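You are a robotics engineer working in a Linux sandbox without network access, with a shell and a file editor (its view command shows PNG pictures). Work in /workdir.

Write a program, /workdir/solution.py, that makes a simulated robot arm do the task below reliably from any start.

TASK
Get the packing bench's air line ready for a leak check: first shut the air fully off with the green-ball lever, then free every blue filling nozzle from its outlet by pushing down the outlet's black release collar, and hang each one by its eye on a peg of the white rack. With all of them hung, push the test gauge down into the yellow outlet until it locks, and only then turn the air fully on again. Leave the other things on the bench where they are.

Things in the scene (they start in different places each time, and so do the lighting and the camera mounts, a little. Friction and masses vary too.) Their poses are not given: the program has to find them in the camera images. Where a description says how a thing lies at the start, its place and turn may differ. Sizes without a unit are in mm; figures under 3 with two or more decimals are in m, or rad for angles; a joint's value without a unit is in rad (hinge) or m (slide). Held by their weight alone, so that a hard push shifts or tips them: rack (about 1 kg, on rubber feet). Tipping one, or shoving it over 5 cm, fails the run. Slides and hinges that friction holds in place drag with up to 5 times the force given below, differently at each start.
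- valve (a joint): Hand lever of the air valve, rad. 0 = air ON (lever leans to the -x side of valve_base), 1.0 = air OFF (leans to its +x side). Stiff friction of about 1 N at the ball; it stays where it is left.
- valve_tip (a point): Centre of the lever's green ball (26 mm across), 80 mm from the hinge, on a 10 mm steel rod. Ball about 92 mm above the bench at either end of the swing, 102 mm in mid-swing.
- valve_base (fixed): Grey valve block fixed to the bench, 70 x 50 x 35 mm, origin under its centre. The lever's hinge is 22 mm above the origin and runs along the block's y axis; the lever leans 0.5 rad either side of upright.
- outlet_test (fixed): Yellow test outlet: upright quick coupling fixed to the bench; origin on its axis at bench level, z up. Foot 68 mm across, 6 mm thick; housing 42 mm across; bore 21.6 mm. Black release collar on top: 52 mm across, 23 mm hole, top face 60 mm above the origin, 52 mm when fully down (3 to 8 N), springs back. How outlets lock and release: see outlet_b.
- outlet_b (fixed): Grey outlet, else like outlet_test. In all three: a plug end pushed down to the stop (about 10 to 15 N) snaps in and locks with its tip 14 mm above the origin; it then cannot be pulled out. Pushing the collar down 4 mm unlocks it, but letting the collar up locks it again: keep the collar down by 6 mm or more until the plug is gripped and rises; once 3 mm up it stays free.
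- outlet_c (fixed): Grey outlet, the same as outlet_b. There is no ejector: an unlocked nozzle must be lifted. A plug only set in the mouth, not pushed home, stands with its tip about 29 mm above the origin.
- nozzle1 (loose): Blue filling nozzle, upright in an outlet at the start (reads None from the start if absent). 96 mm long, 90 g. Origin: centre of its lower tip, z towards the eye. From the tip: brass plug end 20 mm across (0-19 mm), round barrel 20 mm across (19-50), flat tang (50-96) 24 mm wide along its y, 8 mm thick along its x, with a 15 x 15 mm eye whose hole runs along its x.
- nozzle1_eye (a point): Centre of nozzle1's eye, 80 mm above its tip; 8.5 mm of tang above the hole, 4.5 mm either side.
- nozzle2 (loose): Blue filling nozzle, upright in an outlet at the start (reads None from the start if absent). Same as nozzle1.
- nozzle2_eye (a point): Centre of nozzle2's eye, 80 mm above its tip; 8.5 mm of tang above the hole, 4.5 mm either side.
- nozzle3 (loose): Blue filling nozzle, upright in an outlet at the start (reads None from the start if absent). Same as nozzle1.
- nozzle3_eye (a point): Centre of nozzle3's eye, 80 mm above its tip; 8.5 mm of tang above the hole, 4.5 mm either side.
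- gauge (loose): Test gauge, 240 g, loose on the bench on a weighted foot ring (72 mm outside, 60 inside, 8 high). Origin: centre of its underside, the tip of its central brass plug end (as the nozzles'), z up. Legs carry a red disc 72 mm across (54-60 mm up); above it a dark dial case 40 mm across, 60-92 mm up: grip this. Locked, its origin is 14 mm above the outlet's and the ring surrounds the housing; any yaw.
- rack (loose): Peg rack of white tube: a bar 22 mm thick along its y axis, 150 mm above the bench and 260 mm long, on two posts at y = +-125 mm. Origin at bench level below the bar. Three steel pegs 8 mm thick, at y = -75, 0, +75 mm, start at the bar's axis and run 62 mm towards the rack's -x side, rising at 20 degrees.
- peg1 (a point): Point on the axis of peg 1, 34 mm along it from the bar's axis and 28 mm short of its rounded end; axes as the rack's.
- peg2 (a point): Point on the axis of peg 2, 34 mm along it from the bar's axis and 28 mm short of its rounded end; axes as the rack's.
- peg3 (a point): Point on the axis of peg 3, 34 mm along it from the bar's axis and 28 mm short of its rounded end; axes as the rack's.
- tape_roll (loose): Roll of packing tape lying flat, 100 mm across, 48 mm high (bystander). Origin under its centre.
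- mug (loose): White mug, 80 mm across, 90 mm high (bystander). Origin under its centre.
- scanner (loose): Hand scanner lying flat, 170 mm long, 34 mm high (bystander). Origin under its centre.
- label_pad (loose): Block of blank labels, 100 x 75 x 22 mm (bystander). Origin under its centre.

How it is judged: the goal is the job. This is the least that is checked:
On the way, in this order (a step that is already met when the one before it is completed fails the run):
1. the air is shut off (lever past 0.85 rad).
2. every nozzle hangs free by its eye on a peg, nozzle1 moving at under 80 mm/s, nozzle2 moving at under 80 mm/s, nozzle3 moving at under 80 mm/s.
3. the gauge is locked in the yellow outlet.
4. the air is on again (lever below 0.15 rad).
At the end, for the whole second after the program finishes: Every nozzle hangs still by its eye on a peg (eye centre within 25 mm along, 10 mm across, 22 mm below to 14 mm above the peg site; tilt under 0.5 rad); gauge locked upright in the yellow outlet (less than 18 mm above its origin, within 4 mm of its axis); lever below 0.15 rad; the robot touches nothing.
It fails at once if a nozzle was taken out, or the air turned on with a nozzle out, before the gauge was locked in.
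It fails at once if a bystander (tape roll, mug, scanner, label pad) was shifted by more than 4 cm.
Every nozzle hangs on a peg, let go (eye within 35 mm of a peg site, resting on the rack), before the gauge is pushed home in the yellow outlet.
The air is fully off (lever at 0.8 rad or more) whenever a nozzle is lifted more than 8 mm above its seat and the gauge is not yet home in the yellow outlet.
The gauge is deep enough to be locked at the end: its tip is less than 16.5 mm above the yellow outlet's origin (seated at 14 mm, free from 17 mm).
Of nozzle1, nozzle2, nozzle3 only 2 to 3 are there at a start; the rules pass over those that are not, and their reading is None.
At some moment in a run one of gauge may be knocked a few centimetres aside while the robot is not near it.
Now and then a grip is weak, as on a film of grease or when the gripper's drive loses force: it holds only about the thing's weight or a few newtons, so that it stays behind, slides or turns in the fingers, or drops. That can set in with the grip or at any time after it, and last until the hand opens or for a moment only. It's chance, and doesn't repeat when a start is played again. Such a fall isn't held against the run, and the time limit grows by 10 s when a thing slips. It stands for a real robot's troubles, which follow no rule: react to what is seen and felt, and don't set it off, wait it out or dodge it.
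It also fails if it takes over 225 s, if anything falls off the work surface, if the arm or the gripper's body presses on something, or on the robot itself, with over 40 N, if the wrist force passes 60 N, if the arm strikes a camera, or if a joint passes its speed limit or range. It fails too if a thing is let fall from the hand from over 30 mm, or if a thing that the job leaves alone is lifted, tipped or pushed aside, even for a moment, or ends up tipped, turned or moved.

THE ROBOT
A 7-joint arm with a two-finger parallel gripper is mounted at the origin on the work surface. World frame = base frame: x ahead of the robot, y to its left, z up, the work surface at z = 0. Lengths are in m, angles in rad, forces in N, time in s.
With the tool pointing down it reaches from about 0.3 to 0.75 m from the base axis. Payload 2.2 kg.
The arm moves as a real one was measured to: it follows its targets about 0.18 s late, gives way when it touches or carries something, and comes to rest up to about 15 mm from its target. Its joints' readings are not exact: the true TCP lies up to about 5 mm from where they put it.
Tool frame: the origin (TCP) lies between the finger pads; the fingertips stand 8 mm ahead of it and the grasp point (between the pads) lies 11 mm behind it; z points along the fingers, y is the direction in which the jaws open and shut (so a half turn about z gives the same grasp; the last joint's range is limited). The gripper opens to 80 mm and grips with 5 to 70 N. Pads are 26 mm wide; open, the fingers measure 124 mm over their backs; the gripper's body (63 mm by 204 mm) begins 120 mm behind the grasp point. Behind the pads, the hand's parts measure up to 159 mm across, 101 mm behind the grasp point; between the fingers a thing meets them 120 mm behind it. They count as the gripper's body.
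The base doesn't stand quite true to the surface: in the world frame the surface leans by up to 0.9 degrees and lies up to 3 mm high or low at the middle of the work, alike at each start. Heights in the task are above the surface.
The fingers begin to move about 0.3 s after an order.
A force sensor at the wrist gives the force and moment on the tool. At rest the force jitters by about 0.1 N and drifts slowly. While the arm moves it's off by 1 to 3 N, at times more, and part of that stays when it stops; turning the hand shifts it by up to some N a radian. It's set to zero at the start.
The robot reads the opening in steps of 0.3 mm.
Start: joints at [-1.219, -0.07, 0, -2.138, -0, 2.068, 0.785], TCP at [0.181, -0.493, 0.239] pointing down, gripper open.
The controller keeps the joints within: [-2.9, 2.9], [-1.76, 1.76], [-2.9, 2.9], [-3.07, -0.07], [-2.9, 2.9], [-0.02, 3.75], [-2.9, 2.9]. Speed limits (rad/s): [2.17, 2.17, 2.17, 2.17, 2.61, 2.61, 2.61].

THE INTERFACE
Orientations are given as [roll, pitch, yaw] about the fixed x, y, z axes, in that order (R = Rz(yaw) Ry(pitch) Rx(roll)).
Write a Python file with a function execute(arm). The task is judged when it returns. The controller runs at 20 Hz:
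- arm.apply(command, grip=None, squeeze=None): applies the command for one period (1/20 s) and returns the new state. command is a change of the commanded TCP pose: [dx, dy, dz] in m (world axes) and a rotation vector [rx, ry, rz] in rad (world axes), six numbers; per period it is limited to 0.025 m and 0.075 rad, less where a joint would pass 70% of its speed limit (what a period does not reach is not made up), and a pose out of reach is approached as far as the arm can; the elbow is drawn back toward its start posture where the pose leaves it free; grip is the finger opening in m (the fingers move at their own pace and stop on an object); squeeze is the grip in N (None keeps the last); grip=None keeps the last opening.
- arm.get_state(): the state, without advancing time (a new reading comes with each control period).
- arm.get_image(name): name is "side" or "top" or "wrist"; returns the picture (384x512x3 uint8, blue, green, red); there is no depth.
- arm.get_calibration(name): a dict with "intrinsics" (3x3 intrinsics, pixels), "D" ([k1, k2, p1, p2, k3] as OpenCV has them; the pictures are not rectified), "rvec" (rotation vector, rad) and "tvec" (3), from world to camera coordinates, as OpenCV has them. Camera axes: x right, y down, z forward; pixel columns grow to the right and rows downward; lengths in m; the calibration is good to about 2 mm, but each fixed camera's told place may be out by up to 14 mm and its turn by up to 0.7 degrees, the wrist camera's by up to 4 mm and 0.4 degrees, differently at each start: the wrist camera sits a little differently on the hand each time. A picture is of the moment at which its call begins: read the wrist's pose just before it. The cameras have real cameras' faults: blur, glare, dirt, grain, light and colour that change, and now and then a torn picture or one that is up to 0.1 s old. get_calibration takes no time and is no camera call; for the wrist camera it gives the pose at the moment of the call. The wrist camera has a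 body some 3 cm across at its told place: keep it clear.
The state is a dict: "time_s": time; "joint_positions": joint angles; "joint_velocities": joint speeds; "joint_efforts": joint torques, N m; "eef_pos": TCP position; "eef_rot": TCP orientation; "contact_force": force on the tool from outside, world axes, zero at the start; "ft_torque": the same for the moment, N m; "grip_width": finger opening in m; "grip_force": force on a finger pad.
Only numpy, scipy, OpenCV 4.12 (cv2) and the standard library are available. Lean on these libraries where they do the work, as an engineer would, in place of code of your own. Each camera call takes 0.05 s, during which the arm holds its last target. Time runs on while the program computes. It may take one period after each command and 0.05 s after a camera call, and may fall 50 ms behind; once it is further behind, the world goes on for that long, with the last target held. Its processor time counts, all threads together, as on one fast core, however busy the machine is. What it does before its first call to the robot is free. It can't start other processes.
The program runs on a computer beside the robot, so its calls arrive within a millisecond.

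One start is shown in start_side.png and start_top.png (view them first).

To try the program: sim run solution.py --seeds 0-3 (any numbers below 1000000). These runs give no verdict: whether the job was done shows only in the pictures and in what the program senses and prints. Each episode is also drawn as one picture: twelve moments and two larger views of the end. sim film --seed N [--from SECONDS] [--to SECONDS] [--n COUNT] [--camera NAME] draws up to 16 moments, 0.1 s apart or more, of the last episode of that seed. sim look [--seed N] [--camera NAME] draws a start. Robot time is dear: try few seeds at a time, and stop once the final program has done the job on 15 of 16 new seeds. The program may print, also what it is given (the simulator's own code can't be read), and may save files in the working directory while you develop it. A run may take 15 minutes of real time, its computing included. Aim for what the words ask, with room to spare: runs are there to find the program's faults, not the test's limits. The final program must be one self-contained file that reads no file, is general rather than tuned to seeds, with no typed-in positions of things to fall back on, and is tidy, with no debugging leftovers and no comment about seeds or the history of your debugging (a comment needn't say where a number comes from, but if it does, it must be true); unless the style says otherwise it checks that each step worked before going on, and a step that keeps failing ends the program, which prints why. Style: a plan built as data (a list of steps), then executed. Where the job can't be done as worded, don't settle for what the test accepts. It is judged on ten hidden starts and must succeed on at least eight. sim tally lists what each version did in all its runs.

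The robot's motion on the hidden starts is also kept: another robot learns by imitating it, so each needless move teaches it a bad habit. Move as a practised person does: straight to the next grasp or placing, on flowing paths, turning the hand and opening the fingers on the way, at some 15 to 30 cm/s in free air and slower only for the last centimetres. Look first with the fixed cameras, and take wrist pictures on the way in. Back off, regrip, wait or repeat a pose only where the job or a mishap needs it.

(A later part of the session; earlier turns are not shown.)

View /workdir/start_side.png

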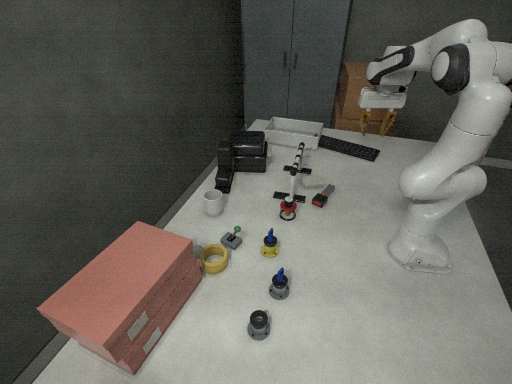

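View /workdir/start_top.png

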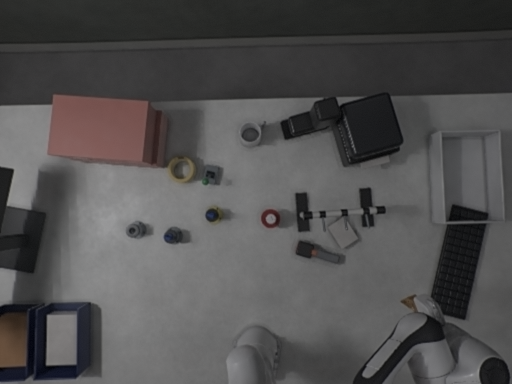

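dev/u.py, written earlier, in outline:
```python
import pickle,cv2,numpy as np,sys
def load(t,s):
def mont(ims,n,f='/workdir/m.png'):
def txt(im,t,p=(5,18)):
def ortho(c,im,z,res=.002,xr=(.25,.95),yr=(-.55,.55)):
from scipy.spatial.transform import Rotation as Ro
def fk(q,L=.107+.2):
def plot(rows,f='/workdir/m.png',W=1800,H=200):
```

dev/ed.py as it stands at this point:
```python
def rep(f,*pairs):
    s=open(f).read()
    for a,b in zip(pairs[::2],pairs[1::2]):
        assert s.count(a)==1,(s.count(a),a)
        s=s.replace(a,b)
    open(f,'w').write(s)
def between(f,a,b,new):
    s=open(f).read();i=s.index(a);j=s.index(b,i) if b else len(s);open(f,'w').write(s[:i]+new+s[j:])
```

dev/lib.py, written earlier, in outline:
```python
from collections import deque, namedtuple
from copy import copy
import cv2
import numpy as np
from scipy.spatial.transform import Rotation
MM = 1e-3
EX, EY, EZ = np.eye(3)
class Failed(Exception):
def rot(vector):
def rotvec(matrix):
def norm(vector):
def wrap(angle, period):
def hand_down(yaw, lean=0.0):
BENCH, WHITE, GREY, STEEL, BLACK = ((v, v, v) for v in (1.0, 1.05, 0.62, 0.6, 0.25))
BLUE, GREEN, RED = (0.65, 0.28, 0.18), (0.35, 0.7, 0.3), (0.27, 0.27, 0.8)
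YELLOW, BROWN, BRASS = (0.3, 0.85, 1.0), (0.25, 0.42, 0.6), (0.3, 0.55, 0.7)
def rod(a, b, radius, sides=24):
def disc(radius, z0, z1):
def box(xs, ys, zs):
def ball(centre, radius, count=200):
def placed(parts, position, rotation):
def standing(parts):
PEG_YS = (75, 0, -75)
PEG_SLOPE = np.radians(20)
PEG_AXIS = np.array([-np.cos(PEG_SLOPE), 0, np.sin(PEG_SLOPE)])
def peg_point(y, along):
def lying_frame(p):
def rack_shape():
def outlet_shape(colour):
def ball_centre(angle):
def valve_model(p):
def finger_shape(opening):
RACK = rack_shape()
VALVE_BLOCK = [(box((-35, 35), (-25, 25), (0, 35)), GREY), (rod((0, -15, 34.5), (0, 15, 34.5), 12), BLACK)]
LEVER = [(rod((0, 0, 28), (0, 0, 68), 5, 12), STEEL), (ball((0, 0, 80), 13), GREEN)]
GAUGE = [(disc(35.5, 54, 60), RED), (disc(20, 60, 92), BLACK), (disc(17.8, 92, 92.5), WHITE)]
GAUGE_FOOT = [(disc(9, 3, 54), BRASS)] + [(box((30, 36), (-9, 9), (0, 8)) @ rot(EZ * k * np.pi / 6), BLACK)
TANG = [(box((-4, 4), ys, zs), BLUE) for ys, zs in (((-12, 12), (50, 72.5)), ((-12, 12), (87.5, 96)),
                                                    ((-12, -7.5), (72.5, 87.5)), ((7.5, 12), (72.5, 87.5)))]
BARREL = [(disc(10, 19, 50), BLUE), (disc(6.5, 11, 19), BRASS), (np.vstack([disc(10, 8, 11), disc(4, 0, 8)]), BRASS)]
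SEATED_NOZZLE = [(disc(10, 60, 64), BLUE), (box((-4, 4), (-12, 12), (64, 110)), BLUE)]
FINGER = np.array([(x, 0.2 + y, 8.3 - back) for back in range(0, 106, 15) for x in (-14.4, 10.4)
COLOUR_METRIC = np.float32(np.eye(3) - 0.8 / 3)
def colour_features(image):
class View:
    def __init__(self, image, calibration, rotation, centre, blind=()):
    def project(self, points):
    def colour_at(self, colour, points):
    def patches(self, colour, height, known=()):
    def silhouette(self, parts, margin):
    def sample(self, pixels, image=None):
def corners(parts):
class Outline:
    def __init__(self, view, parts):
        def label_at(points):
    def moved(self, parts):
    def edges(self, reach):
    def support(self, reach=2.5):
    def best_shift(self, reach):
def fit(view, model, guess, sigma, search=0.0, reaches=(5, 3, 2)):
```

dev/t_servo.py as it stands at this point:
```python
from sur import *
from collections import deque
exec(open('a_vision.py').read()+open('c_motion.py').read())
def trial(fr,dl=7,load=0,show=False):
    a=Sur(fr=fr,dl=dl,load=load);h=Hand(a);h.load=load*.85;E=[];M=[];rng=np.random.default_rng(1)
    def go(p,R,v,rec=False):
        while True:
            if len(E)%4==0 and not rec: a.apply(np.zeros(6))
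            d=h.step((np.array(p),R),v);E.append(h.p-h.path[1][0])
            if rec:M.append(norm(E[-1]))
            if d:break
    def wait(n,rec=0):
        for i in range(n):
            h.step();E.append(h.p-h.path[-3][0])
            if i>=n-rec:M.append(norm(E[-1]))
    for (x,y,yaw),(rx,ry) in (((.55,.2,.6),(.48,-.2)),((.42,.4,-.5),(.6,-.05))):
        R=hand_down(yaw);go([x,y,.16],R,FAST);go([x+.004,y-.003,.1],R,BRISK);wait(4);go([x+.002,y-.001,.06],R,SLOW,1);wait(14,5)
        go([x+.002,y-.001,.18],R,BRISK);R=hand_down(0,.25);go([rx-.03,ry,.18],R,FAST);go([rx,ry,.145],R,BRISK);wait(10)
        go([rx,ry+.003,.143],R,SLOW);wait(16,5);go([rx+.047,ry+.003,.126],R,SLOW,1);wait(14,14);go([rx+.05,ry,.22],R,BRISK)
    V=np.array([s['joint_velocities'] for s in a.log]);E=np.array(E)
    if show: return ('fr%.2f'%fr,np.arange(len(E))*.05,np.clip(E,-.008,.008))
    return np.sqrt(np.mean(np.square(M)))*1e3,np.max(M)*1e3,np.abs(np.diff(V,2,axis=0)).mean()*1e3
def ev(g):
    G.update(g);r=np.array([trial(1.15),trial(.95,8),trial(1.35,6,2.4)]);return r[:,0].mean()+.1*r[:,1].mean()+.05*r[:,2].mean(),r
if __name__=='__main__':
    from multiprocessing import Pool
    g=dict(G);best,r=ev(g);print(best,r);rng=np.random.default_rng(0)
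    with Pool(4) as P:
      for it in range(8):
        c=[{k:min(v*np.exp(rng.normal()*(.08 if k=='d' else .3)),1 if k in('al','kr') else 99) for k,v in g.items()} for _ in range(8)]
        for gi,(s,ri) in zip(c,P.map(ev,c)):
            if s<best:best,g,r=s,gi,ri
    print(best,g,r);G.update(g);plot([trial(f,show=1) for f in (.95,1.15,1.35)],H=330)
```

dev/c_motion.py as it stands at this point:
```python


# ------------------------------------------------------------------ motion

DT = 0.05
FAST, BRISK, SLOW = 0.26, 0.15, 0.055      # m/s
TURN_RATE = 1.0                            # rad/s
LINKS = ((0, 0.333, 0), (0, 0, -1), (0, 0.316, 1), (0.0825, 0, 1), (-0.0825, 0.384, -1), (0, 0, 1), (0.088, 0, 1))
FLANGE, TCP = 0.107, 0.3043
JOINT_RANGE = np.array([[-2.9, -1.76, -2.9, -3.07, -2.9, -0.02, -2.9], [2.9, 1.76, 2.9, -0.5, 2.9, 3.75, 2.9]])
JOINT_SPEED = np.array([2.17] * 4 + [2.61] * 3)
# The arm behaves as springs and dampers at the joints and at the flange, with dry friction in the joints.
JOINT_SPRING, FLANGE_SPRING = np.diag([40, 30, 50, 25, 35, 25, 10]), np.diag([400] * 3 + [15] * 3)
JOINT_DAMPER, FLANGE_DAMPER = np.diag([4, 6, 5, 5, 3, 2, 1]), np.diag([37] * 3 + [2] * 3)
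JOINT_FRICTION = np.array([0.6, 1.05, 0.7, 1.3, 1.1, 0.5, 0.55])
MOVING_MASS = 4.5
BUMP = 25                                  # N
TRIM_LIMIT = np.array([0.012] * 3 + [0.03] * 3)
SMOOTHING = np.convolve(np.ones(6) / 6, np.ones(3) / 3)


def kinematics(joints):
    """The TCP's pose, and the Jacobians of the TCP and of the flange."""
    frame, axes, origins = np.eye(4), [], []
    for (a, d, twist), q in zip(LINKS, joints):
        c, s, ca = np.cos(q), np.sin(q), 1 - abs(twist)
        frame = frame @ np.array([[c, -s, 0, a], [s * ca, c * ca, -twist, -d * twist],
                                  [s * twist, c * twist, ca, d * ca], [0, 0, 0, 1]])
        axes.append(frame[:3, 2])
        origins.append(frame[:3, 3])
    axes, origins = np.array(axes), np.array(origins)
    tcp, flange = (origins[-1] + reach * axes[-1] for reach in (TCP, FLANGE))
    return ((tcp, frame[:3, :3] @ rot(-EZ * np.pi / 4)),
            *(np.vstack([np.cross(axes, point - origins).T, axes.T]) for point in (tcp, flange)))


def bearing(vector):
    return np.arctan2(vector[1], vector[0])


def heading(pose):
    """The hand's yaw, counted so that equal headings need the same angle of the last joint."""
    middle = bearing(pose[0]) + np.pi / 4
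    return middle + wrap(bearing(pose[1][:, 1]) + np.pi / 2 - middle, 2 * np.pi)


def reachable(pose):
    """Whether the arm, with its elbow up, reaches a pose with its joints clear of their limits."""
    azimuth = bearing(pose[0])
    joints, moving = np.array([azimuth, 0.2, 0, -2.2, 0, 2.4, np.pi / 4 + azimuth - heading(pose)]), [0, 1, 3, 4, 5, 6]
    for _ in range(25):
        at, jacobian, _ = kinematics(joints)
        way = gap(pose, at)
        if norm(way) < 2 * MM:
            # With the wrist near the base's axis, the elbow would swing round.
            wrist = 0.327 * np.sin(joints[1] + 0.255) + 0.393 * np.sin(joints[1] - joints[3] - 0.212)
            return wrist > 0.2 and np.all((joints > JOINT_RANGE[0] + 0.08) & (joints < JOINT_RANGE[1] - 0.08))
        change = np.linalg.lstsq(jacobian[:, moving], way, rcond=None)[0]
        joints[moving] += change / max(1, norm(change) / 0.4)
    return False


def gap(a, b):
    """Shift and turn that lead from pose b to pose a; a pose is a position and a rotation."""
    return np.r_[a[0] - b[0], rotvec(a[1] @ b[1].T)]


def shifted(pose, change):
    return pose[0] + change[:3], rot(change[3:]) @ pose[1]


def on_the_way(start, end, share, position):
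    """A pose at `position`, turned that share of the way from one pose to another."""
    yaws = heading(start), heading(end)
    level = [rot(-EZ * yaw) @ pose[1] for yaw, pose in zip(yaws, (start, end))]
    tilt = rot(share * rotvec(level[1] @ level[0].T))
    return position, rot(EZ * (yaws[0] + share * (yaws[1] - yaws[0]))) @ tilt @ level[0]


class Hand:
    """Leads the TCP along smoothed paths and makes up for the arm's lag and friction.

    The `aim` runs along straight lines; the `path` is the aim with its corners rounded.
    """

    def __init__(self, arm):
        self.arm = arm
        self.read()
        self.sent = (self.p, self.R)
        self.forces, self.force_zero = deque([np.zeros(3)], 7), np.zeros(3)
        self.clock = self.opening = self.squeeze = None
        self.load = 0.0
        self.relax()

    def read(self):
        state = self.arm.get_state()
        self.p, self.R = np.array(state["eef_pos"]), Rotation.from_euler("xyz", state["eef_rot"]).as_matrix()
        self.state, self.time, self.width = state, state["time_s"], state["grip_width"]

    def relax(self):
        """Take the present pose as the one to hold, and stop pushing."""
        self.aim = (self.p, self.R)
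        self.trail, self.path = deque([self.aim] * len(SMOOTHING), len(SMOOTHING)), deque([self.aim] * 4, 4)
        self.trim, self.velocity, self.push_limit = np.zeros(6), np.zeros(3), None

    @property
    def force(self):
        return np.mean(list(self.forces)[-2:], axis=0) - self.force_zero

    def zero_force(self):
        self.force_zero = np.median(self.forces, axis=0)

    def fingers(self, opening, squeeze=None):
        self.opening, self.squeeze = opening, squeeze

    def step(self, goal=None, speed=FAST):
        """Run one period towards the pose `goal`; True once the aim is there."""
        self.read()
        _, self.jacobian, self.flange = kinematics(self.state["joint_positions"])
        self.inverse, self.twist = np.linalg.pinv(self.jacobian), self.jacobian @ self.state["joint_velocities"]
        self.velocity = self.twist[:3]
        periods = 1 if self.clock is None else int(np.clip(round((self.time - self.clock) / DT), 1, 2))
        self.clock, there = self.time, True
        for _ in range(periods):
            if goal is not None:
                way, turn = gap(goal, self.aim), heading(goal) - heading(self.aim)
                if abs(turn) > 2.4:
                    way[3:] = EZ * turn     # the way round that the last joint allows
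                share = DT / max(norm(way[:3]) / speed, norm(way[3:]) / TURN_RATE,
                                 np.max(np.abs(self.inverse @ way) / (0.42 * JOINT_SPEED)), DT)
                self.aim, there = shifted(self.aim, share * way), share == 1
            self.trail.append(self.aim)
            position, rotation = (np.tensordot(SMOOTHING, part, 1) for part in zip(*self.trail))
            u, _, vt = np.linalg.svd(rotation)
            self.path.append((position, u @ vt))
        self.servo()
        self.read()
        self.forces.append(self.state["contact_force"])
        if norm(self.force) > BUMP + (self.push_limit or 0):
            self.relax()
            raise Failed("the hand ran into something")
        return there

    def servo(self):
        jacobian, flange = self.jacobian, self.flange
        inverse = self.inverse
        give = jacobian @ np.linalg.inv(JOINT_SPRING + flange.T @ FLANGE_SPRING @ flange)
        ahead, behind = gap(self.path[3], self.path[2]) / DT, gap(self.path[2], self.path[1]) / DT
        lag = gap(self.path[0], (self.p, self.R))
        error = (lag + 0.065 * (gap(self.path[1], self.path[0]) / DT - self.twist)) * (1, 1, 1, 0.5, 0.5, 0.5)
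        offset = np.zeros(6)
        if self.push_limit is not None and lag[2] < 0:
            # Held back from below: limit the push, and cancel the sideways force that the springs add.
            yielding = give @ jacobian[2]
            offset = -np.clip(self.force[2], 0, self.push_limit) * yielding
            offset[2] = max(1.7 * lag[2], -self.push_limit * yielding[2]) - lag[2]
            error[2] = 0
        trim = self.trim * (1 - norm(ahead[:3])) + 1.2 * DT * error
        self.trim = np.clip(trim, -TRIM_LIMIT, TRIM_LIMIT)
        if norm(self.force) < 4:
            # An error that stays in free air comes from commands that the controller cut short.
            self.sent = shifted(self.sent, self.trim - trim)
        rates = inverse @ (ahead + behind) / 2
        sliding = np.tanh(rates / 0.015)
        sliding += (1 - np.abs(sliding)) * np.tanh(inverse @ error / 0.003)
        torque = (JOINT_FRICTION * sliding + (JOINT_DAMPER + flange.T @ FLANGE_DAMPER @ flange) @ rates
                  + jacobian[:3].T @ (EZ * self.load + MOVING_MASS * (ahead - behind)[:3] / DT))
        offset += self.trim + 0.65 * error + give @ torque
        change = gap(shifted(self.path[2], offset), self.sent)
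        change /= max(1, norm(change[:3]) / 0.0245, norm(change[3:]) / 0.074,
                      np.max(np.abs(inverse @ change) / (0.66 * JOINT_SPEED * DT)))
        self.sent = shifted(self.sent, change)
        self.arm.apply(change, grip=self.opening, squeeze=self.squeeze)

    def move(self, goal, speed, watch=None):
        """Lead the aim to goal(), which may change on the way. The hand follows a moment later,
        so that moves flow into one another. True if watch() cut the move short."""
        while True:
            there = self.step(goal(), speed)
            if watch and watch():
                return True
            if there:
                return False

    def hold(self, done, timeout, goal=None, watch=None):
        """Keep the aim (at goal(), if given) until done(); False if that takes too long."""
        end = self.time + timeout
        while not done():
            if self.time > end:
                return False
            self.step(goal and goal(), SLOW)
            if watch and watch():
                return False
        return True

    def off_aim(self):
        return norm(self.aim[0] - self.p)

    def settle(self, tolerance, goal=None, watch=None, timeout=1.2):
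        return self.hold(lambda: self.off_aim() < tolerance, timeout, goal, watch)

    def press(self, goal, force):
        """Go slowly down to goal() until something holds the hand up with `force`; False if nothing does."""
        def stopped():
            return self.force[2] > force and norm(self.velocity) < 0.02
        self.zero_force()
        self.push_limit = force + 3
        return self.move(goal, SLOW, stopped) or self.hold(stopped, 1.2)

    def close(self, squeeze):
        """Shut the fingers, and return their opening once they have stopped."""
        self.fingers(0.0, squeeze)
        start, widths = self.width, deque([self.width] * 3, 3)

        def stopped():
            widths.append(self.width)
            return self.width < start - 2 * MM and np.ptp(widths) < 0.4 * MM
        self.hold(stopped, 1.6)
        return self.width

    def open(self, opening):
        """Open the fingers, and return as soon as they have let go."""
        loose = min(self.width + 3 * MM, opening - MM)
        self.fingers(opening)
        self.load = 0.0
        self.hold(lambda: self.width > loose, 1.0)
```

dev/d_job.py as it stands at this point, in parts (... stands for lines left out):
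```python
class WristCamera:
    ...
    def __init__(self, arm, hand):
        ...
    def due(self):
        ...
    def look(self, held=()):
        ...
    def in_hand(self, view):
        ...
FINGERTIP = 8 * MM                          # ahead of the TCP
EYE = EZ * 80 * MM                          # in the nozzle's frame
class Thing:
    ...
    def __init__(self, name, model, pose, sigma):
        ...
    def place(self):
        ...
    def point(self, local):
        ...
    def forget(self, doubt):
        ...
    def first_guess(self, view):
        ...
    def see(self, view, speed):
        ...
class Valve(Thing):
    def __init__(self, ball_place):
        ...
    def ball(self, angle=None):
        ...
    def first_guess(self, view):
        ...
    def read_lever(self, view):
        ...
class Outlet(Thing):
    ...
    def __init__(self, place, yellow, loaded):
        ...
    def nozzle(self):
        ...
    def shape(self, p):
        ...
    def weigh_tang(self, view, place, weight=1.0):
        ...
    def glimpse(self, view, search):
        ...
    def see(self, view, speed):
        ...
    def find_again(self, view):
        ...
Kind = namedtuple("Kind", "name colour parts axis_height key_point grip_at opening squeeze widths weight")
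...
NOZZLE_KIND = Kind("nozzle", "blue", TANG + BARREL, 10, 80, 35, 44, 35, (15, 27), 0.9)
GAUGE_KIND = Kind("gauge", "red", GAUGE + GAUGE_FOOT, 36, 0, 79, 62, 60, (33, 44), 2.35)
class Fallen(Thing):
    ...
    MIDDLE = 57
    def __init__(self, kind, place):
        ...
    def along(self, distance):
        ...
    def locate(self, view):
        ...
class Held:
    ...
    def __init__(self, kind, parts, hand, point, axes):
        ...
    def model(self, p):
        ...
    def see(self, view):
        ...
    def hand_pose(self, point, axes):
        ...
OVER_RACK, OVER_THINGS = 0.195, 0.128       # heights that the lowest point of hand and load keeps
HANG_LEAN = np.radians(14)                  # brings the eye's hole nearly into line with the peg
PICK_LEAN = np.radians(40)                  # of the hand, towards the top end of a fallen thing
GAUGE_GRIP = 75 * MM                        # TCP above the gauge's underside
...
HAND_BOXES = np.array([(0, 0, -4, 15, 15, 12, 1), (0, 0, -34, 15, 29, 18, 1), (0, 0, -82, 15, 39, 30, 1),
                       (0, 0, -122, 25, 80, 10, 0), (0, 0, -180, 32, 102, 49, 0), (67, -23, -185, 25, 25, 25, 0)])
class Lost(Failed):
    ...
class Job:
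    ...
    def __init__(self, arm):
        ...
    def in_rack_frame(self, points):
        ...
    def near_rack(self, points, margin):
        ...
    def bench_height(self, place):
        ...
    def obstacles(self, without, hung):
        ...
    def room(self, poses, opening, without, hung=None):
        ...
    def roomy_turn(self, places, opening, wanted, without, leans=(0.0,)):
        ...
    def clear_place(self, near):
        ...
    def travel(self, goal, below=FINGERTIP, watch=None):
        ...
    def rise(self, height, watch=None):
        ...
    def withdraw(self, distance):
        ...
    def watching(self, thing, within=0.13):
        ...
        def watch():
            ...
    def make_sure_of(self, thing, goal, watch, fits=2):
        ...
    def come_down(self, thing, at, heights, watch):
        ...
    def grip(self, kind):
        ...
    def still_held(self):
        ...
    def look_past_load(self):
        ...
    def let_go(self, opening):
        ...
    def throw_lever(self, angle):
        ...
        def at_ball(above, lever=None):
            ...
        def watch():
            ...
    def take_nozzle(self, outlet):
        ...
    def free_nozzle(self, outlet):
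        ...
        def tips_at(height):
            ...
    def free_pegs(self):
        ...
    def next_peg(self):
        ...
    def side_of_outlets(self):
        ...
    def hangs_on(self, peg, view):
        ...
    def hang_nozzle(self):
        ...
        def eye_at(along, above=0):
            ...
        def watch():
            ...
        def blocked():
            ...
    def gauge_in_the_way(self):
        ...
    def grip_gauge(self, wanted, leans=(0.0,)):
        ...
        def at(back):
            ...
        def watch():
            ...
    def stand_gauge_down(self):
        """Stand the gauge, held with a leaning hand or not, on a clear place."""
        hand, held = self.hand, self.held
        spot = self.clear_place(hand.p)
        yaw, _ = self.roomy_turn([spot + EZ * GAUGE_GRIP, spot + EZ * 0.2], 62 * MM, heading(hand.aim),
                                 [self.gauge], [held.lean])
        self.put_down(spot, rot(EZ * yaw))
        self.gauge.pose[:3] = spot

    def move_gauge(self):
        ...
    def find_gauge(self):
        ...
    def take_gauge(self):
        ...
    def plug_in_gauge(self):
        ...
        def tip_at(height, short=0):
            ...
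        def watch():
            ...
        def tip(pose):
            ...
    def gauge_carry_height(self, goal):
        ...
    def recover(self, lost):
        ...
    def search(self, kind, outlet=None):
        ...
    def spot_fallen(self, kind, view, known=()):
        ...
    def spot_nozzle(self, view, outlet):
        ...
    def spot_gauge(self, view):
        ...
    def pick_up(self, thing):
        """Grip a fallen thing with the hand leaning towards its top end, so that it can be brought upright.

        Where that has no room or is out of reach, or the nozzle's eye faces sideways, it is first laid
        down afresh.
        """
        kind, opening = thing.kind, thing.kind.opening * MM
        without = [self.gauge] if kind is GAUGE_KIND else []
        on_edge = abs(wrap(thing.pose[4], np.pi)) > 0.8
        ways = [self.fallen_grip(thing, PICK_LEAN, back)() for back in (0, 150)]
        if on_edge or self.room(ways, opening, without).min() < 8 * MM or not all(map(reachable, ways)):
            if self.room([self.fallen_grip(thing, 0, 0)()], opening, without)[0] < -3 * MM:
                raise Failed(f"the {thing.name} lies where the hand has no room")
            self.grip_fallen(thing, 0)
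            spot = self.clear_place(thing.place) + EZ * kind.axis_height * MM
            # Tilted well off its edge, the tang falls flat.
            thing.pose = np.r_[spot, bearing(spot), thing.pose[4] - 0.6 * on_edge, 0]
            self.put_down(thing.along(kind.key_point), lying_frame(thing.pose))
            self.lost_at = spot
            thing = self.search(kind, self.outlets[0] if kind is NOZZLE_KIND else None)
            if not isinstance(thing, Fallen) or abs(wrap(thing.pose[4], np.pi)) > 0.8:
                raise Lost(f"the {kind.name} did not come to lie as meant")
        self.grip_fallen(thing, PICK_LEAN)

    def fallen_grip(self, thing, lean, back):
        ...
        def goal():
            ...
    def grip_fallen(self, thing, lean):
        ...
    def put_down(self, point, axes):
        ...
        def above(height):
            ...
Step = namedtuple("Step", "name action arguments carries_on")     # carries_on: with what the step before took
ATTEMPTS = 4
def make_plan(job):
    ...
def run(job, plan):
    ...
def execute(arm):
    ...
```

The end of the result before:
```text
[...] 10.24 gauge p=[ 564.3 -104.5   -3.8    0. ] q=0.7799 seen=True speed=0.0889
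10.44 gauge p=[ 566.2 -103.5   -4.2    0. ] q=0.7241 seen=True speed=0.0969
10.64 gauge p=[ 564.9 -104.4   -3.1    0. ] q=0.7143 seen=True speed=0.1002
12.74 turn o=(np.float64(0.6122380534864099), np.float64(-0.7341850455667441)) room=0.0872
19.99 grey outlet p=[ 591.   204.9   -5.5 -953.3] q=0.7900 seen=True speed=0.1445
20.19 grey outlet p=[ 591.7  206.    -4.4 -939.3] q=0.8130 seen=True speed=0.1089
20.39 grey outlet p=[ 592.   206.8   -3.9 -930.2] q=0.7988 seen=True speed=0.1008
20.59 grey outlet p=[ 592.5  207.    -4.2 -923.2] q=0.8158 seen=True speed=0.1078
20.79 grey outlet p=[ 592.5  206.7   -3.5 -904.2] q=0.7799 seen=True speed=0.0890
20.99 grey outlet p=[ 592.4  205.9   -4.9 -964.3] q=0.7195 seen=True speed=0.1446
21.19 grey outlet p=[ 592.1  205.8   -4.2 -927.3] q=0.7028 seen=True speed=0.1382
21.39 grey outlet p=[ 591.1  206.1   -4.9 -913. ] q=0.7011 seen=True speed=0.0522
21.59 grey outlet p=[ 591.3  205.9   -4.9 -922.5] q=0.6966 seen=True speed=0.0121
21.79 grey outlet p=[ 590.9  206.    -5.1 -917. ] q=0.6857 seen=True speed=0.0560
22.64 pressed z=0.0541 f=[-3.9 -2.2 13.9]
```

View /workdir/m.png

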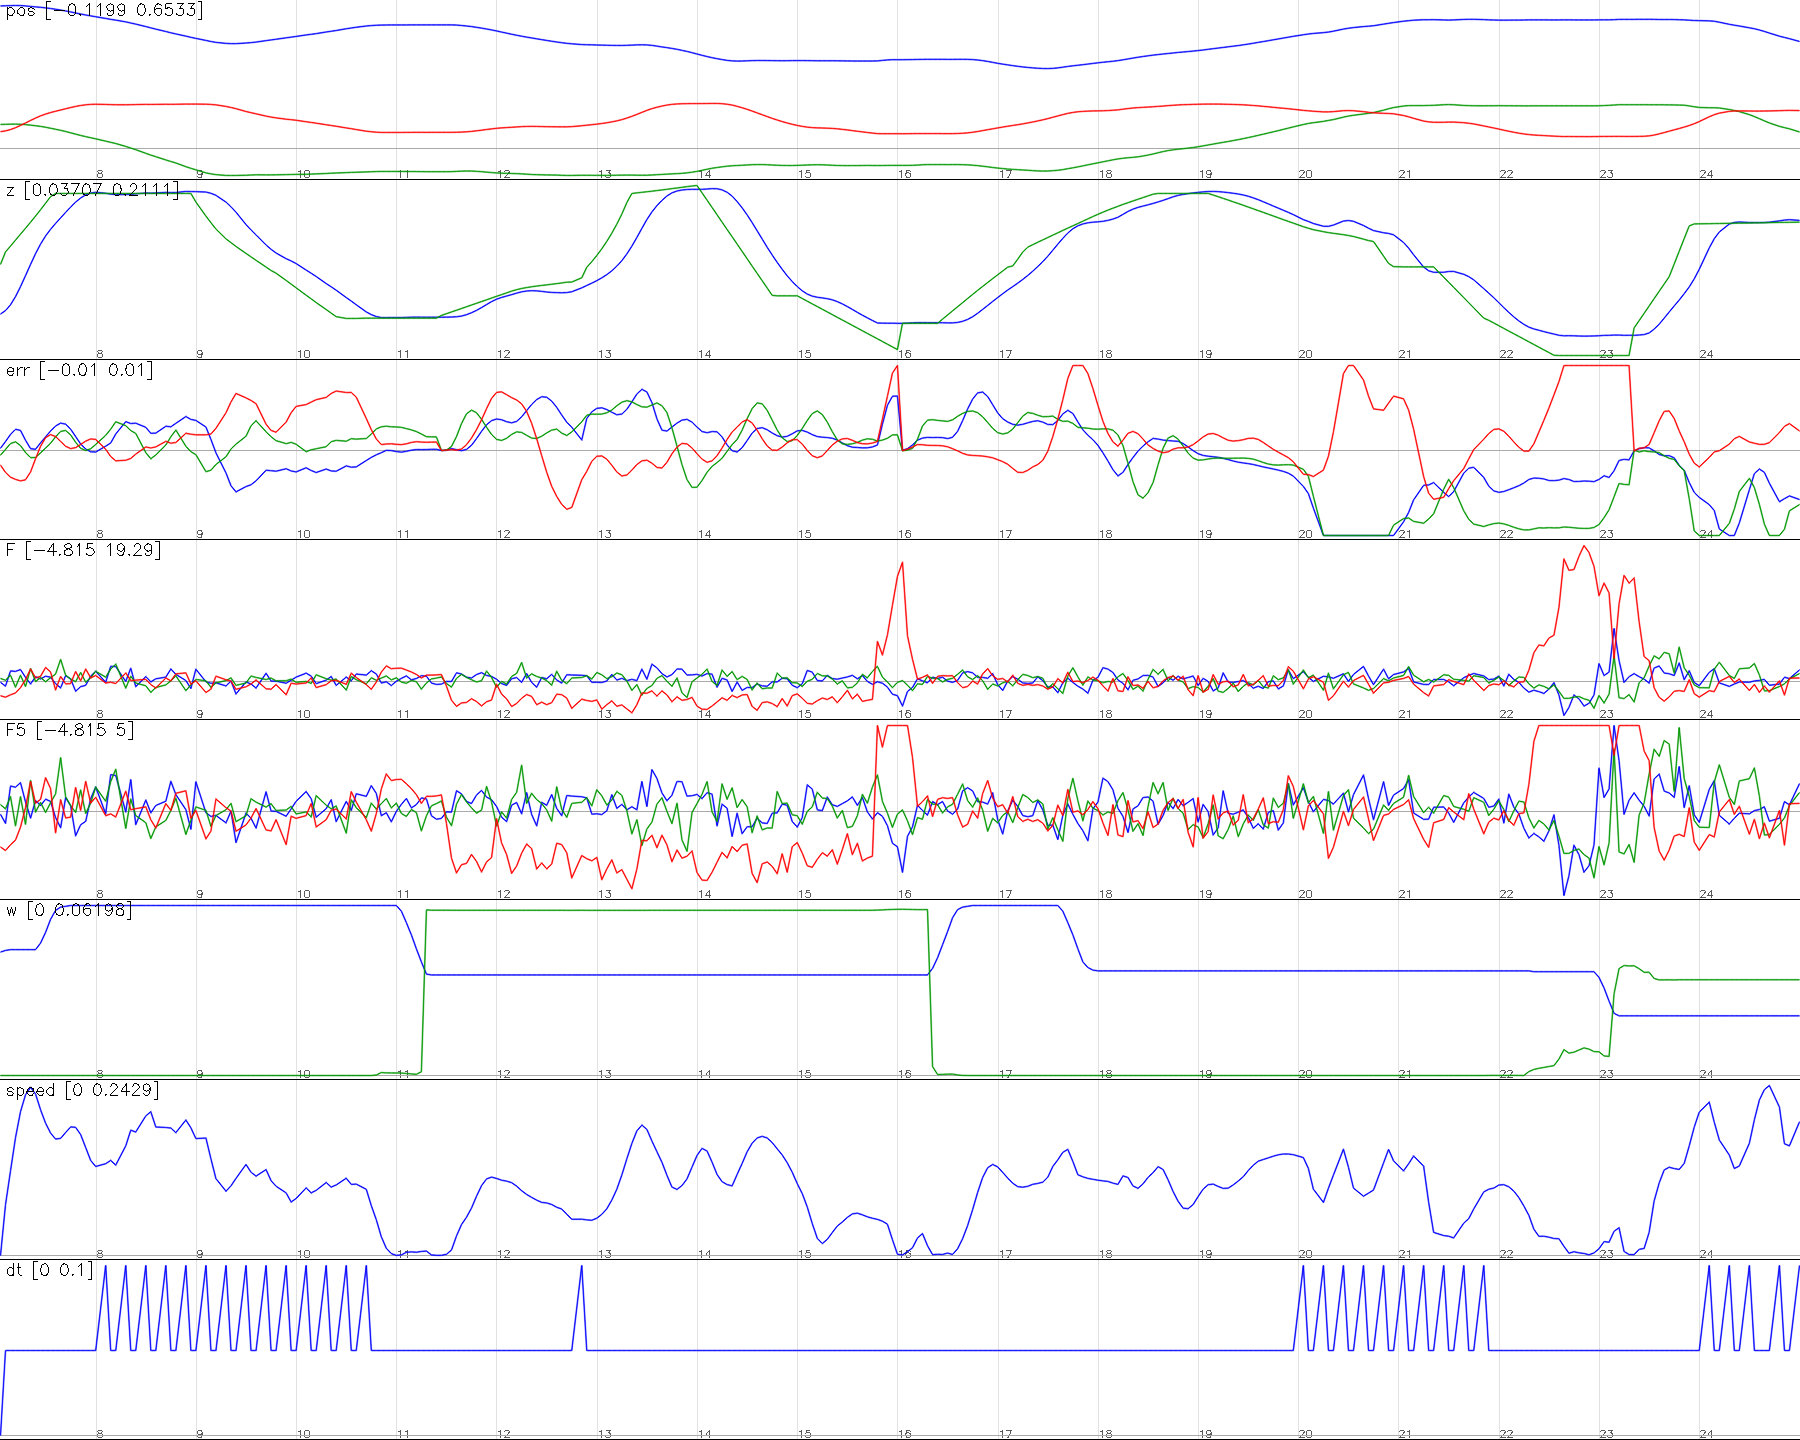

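```bash
cd /workdir/dev; python3 - <<'E'
from u import *
St,I,LG=load('r',14);t=[s['time_s'] for s in St];A=lambda k:np.array([s[k] for s in St])
plot([('q',t,A('joint_positions')),('qd',t,A('joint_velocities')),('err',t,np.clip(A('eef_pos')-A('ref'),-.02,.02)),('sent-pos',t,np.clip(A('sent')-A('eef_pos'),-.05,.05))],H=330)
E
```

View /workdir/m.png

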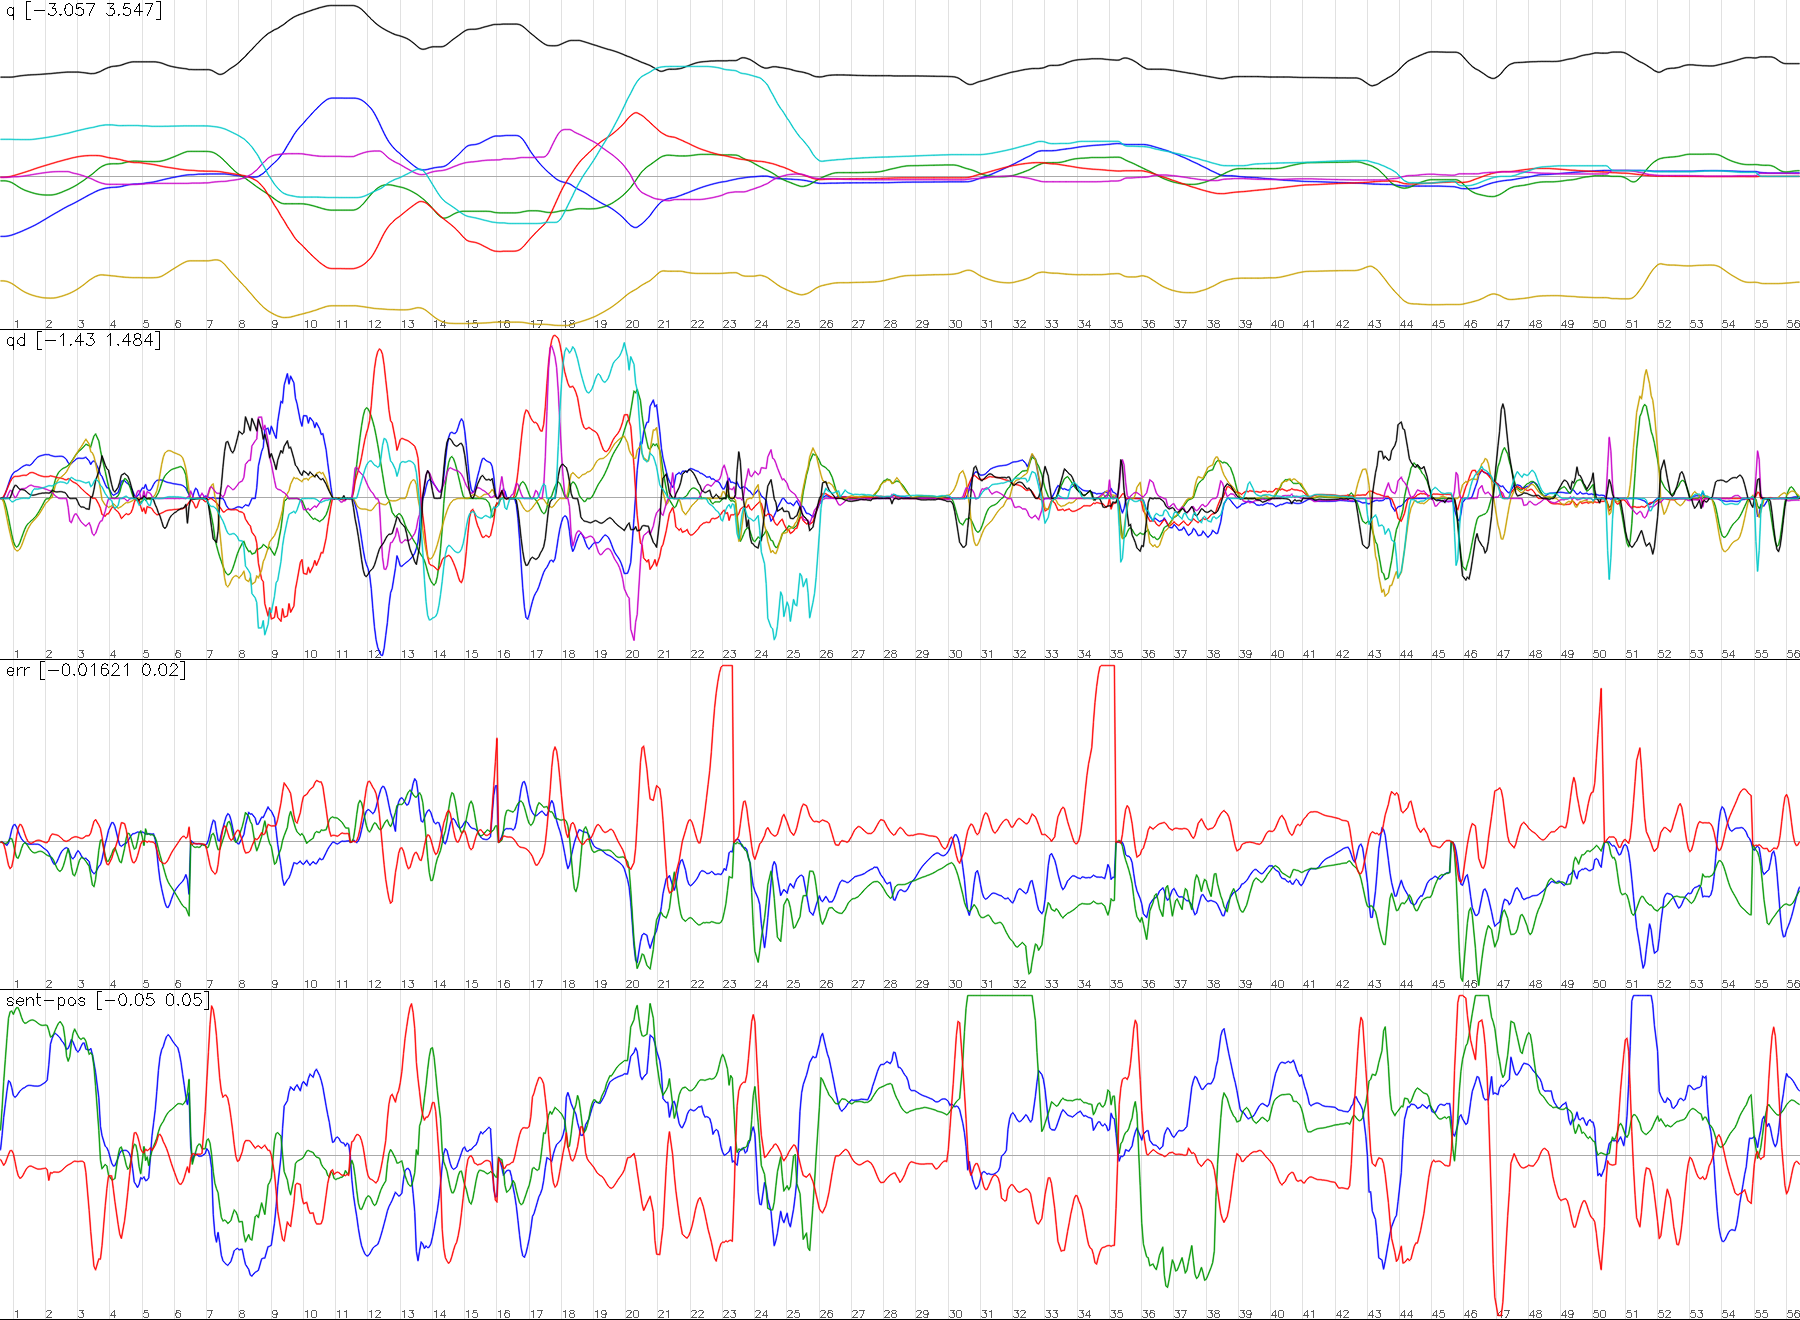

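```bash
cd /workdir/dev; python3 - <<'E'
from ed import *
rep('c_motion.py',"TRIM_LIMIT = np.array([0.012] * 3 + [0.03] * 3)","TRIM_LIMIT = np.array([0.004] * 3 + [0.012] * 3)",
"(0.42 * JOINT_SPEED)","(0.64 * self.rates)","(0.66 * JOINT_SPEED * DT)","(self.rates * DT)",
"        self.velocity = self.twist[:3]\n","""        self.velocity = self.twist[:3]
        # The controller uses part of the joints' speed to draw a displaced elbow back.
        self.rates = JOINT_SPEED * np.interp(abs(self.state["joint_positions"][2]), (0.4, 1.2), (0.66, 0.42))
""","def reachable(pose):","def reachable(pose, wrist_out=0.2):","wrist > 0.2 and","wrist > wrist_out and")
rep('d_job.py',"""        yaw, _ = self.roomy_turn([spot + EZ * GAUGE_GRIP, spot + EZ * 0.2], 62 * MM, heading(hand.aim),
                                 [self.gauge], [held.lean])
""","""        # A hand that leans across the arm's plane leaves the arm most freedom.
        across = bearing(spot) + np.copysign(1.4, heading(hand.aim) - bearing(spot))
        yaw, _ = self.roomy_turn([spot + EZ * GAUGE_GRIP, spot + EZ * 0.2], 62 * MM,
                                 across if abs(held.lean) > 0.2 else heading(hand.aim), [self.gauge], [held.lean])
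""","self.room(ways, opening, without).min() < 8 * MM or not all(map(reachable, ways)):","cramped or not all(reachable(pose, 0.3) for pose in ways):",
"        if on_edge or cramped","        cramped = self.room(ways, opening, without).min() < 8 * MM\n        if on_edge or cramped")
E
cat > t_valve.py <<'E'
from u import *
import lib as S
from lib import *
S.log=lambda *a,**k:None
G=[];V=[]
for sd in (2,3,4,7,14):
    St,I,LG=load('r',sd);last=[]
    for e in LG:
        if e['name'] in('valve','lever'):
            n,st,c,im=I[e['img']];v=View(im,c,*e['cam'])
            if e['name']=='valve':
                last.append(e['p'])
                if e['speed']<.15: V.append((v,e['p']))
            else:
                p=np.median(last[-3:],0);m=lambda x:standing([(ball(ball_centre(x[4]),13),GREEN)])(x)
                x,q=fit(v,m,np.r_[p[:4],e['guess']],(0,0,0.001,0.03,0.1));print(sd,'lever',e['p'][4].round(3),e['guess'].round(2),'ball only',x[4].round(3),round(q,2))
def mod(x):
    g=x[5:]*1e3
    blk=np.vstack([box((-g[0],g[0]),(-g[1],g[1]),(g[4],35-g[2])),box((-g[0]+g[3],g[0]-g[3]),(-g[1]+g[3],g[1]-g[3]),(0,35))])
    return standing([(blk,GREY),VALVE_BLOCK[1]]+placed(LEVER,EZ*.022,rot(EY*(x[4]-.5))))(x)
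g=np.array([35,25,2,2,2])*MM
for it in range(4):
    R=[fit(v,mod,np.r_[p,g],[.003,.003,.003,.05,0]+[.001]*5) for v,p in V];g=np.median([r[0][5:] for r in R],0);print(g*1e3,np.mean([r[1] for r in R]))
R=[fit(v,mod,np.r_[p,g],[.003,.003,.003,.05,0]+[0]*5) for v,p in V];print(np.round([r[1] for r in R],2));print(np.round([Outline(v,valve_model(p)).support() for v,p in V],2))
mont([overlay(S,v,mod(r[0]),size=380) for (v,p),r in list(zip(V,R))[::2]],5)
E
python3 t_valve.py
```

View /workdir/m.png

```text
2 lever 0.95 0.95 ball only 0.971 0.68
2 lever -0.02 0.0 ball only -0.003 0.82
3 lever 0.982 1.0 ball only 0.98 0.58
3 lever -0.001 0.0 ball only -0.01 0.9
4 lever 0.958 1.0 ball only 1.003 0.35
4 lever -0.12 -0.1 ball only -0.109 0.89
7 lever 0.987 0.95 ball only 0.965 0.56
7 lever -0.013 0.0 ball only -0.024 0.95
14 lever 0.974 0.95 ball only 0.955 0.31
14 lever -0.021 0.0 ball only 0.0 0.95
[34.7815 25.5355  2.0208  2.      2.    ] 0.6379028118948081
[34.7147 25.8702  2.1022  2.      2.    ] 0.6349072360006611
[34.6587 25.9257  2.1433  2.      2.    ] 0.6263924844449296
[34.6684 25.9071  2.182   2.      2.    ] 0.62327608484156
[0.59 0.57 0.73 0.69 0.49 0.71 0.5  0.52 0.47 0.45 0.58 0.58 0.65 0.64 0.55 0.67 0.68 0.58 0.59 0.61]
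[0.58 0.56 0.64 0.6  0.49 0.74 0.52 0.52 0.47 0.41 0.51 0.54 0.66 0.66 0.53 0.57 0.56 0.59 0.62 0.64]
```

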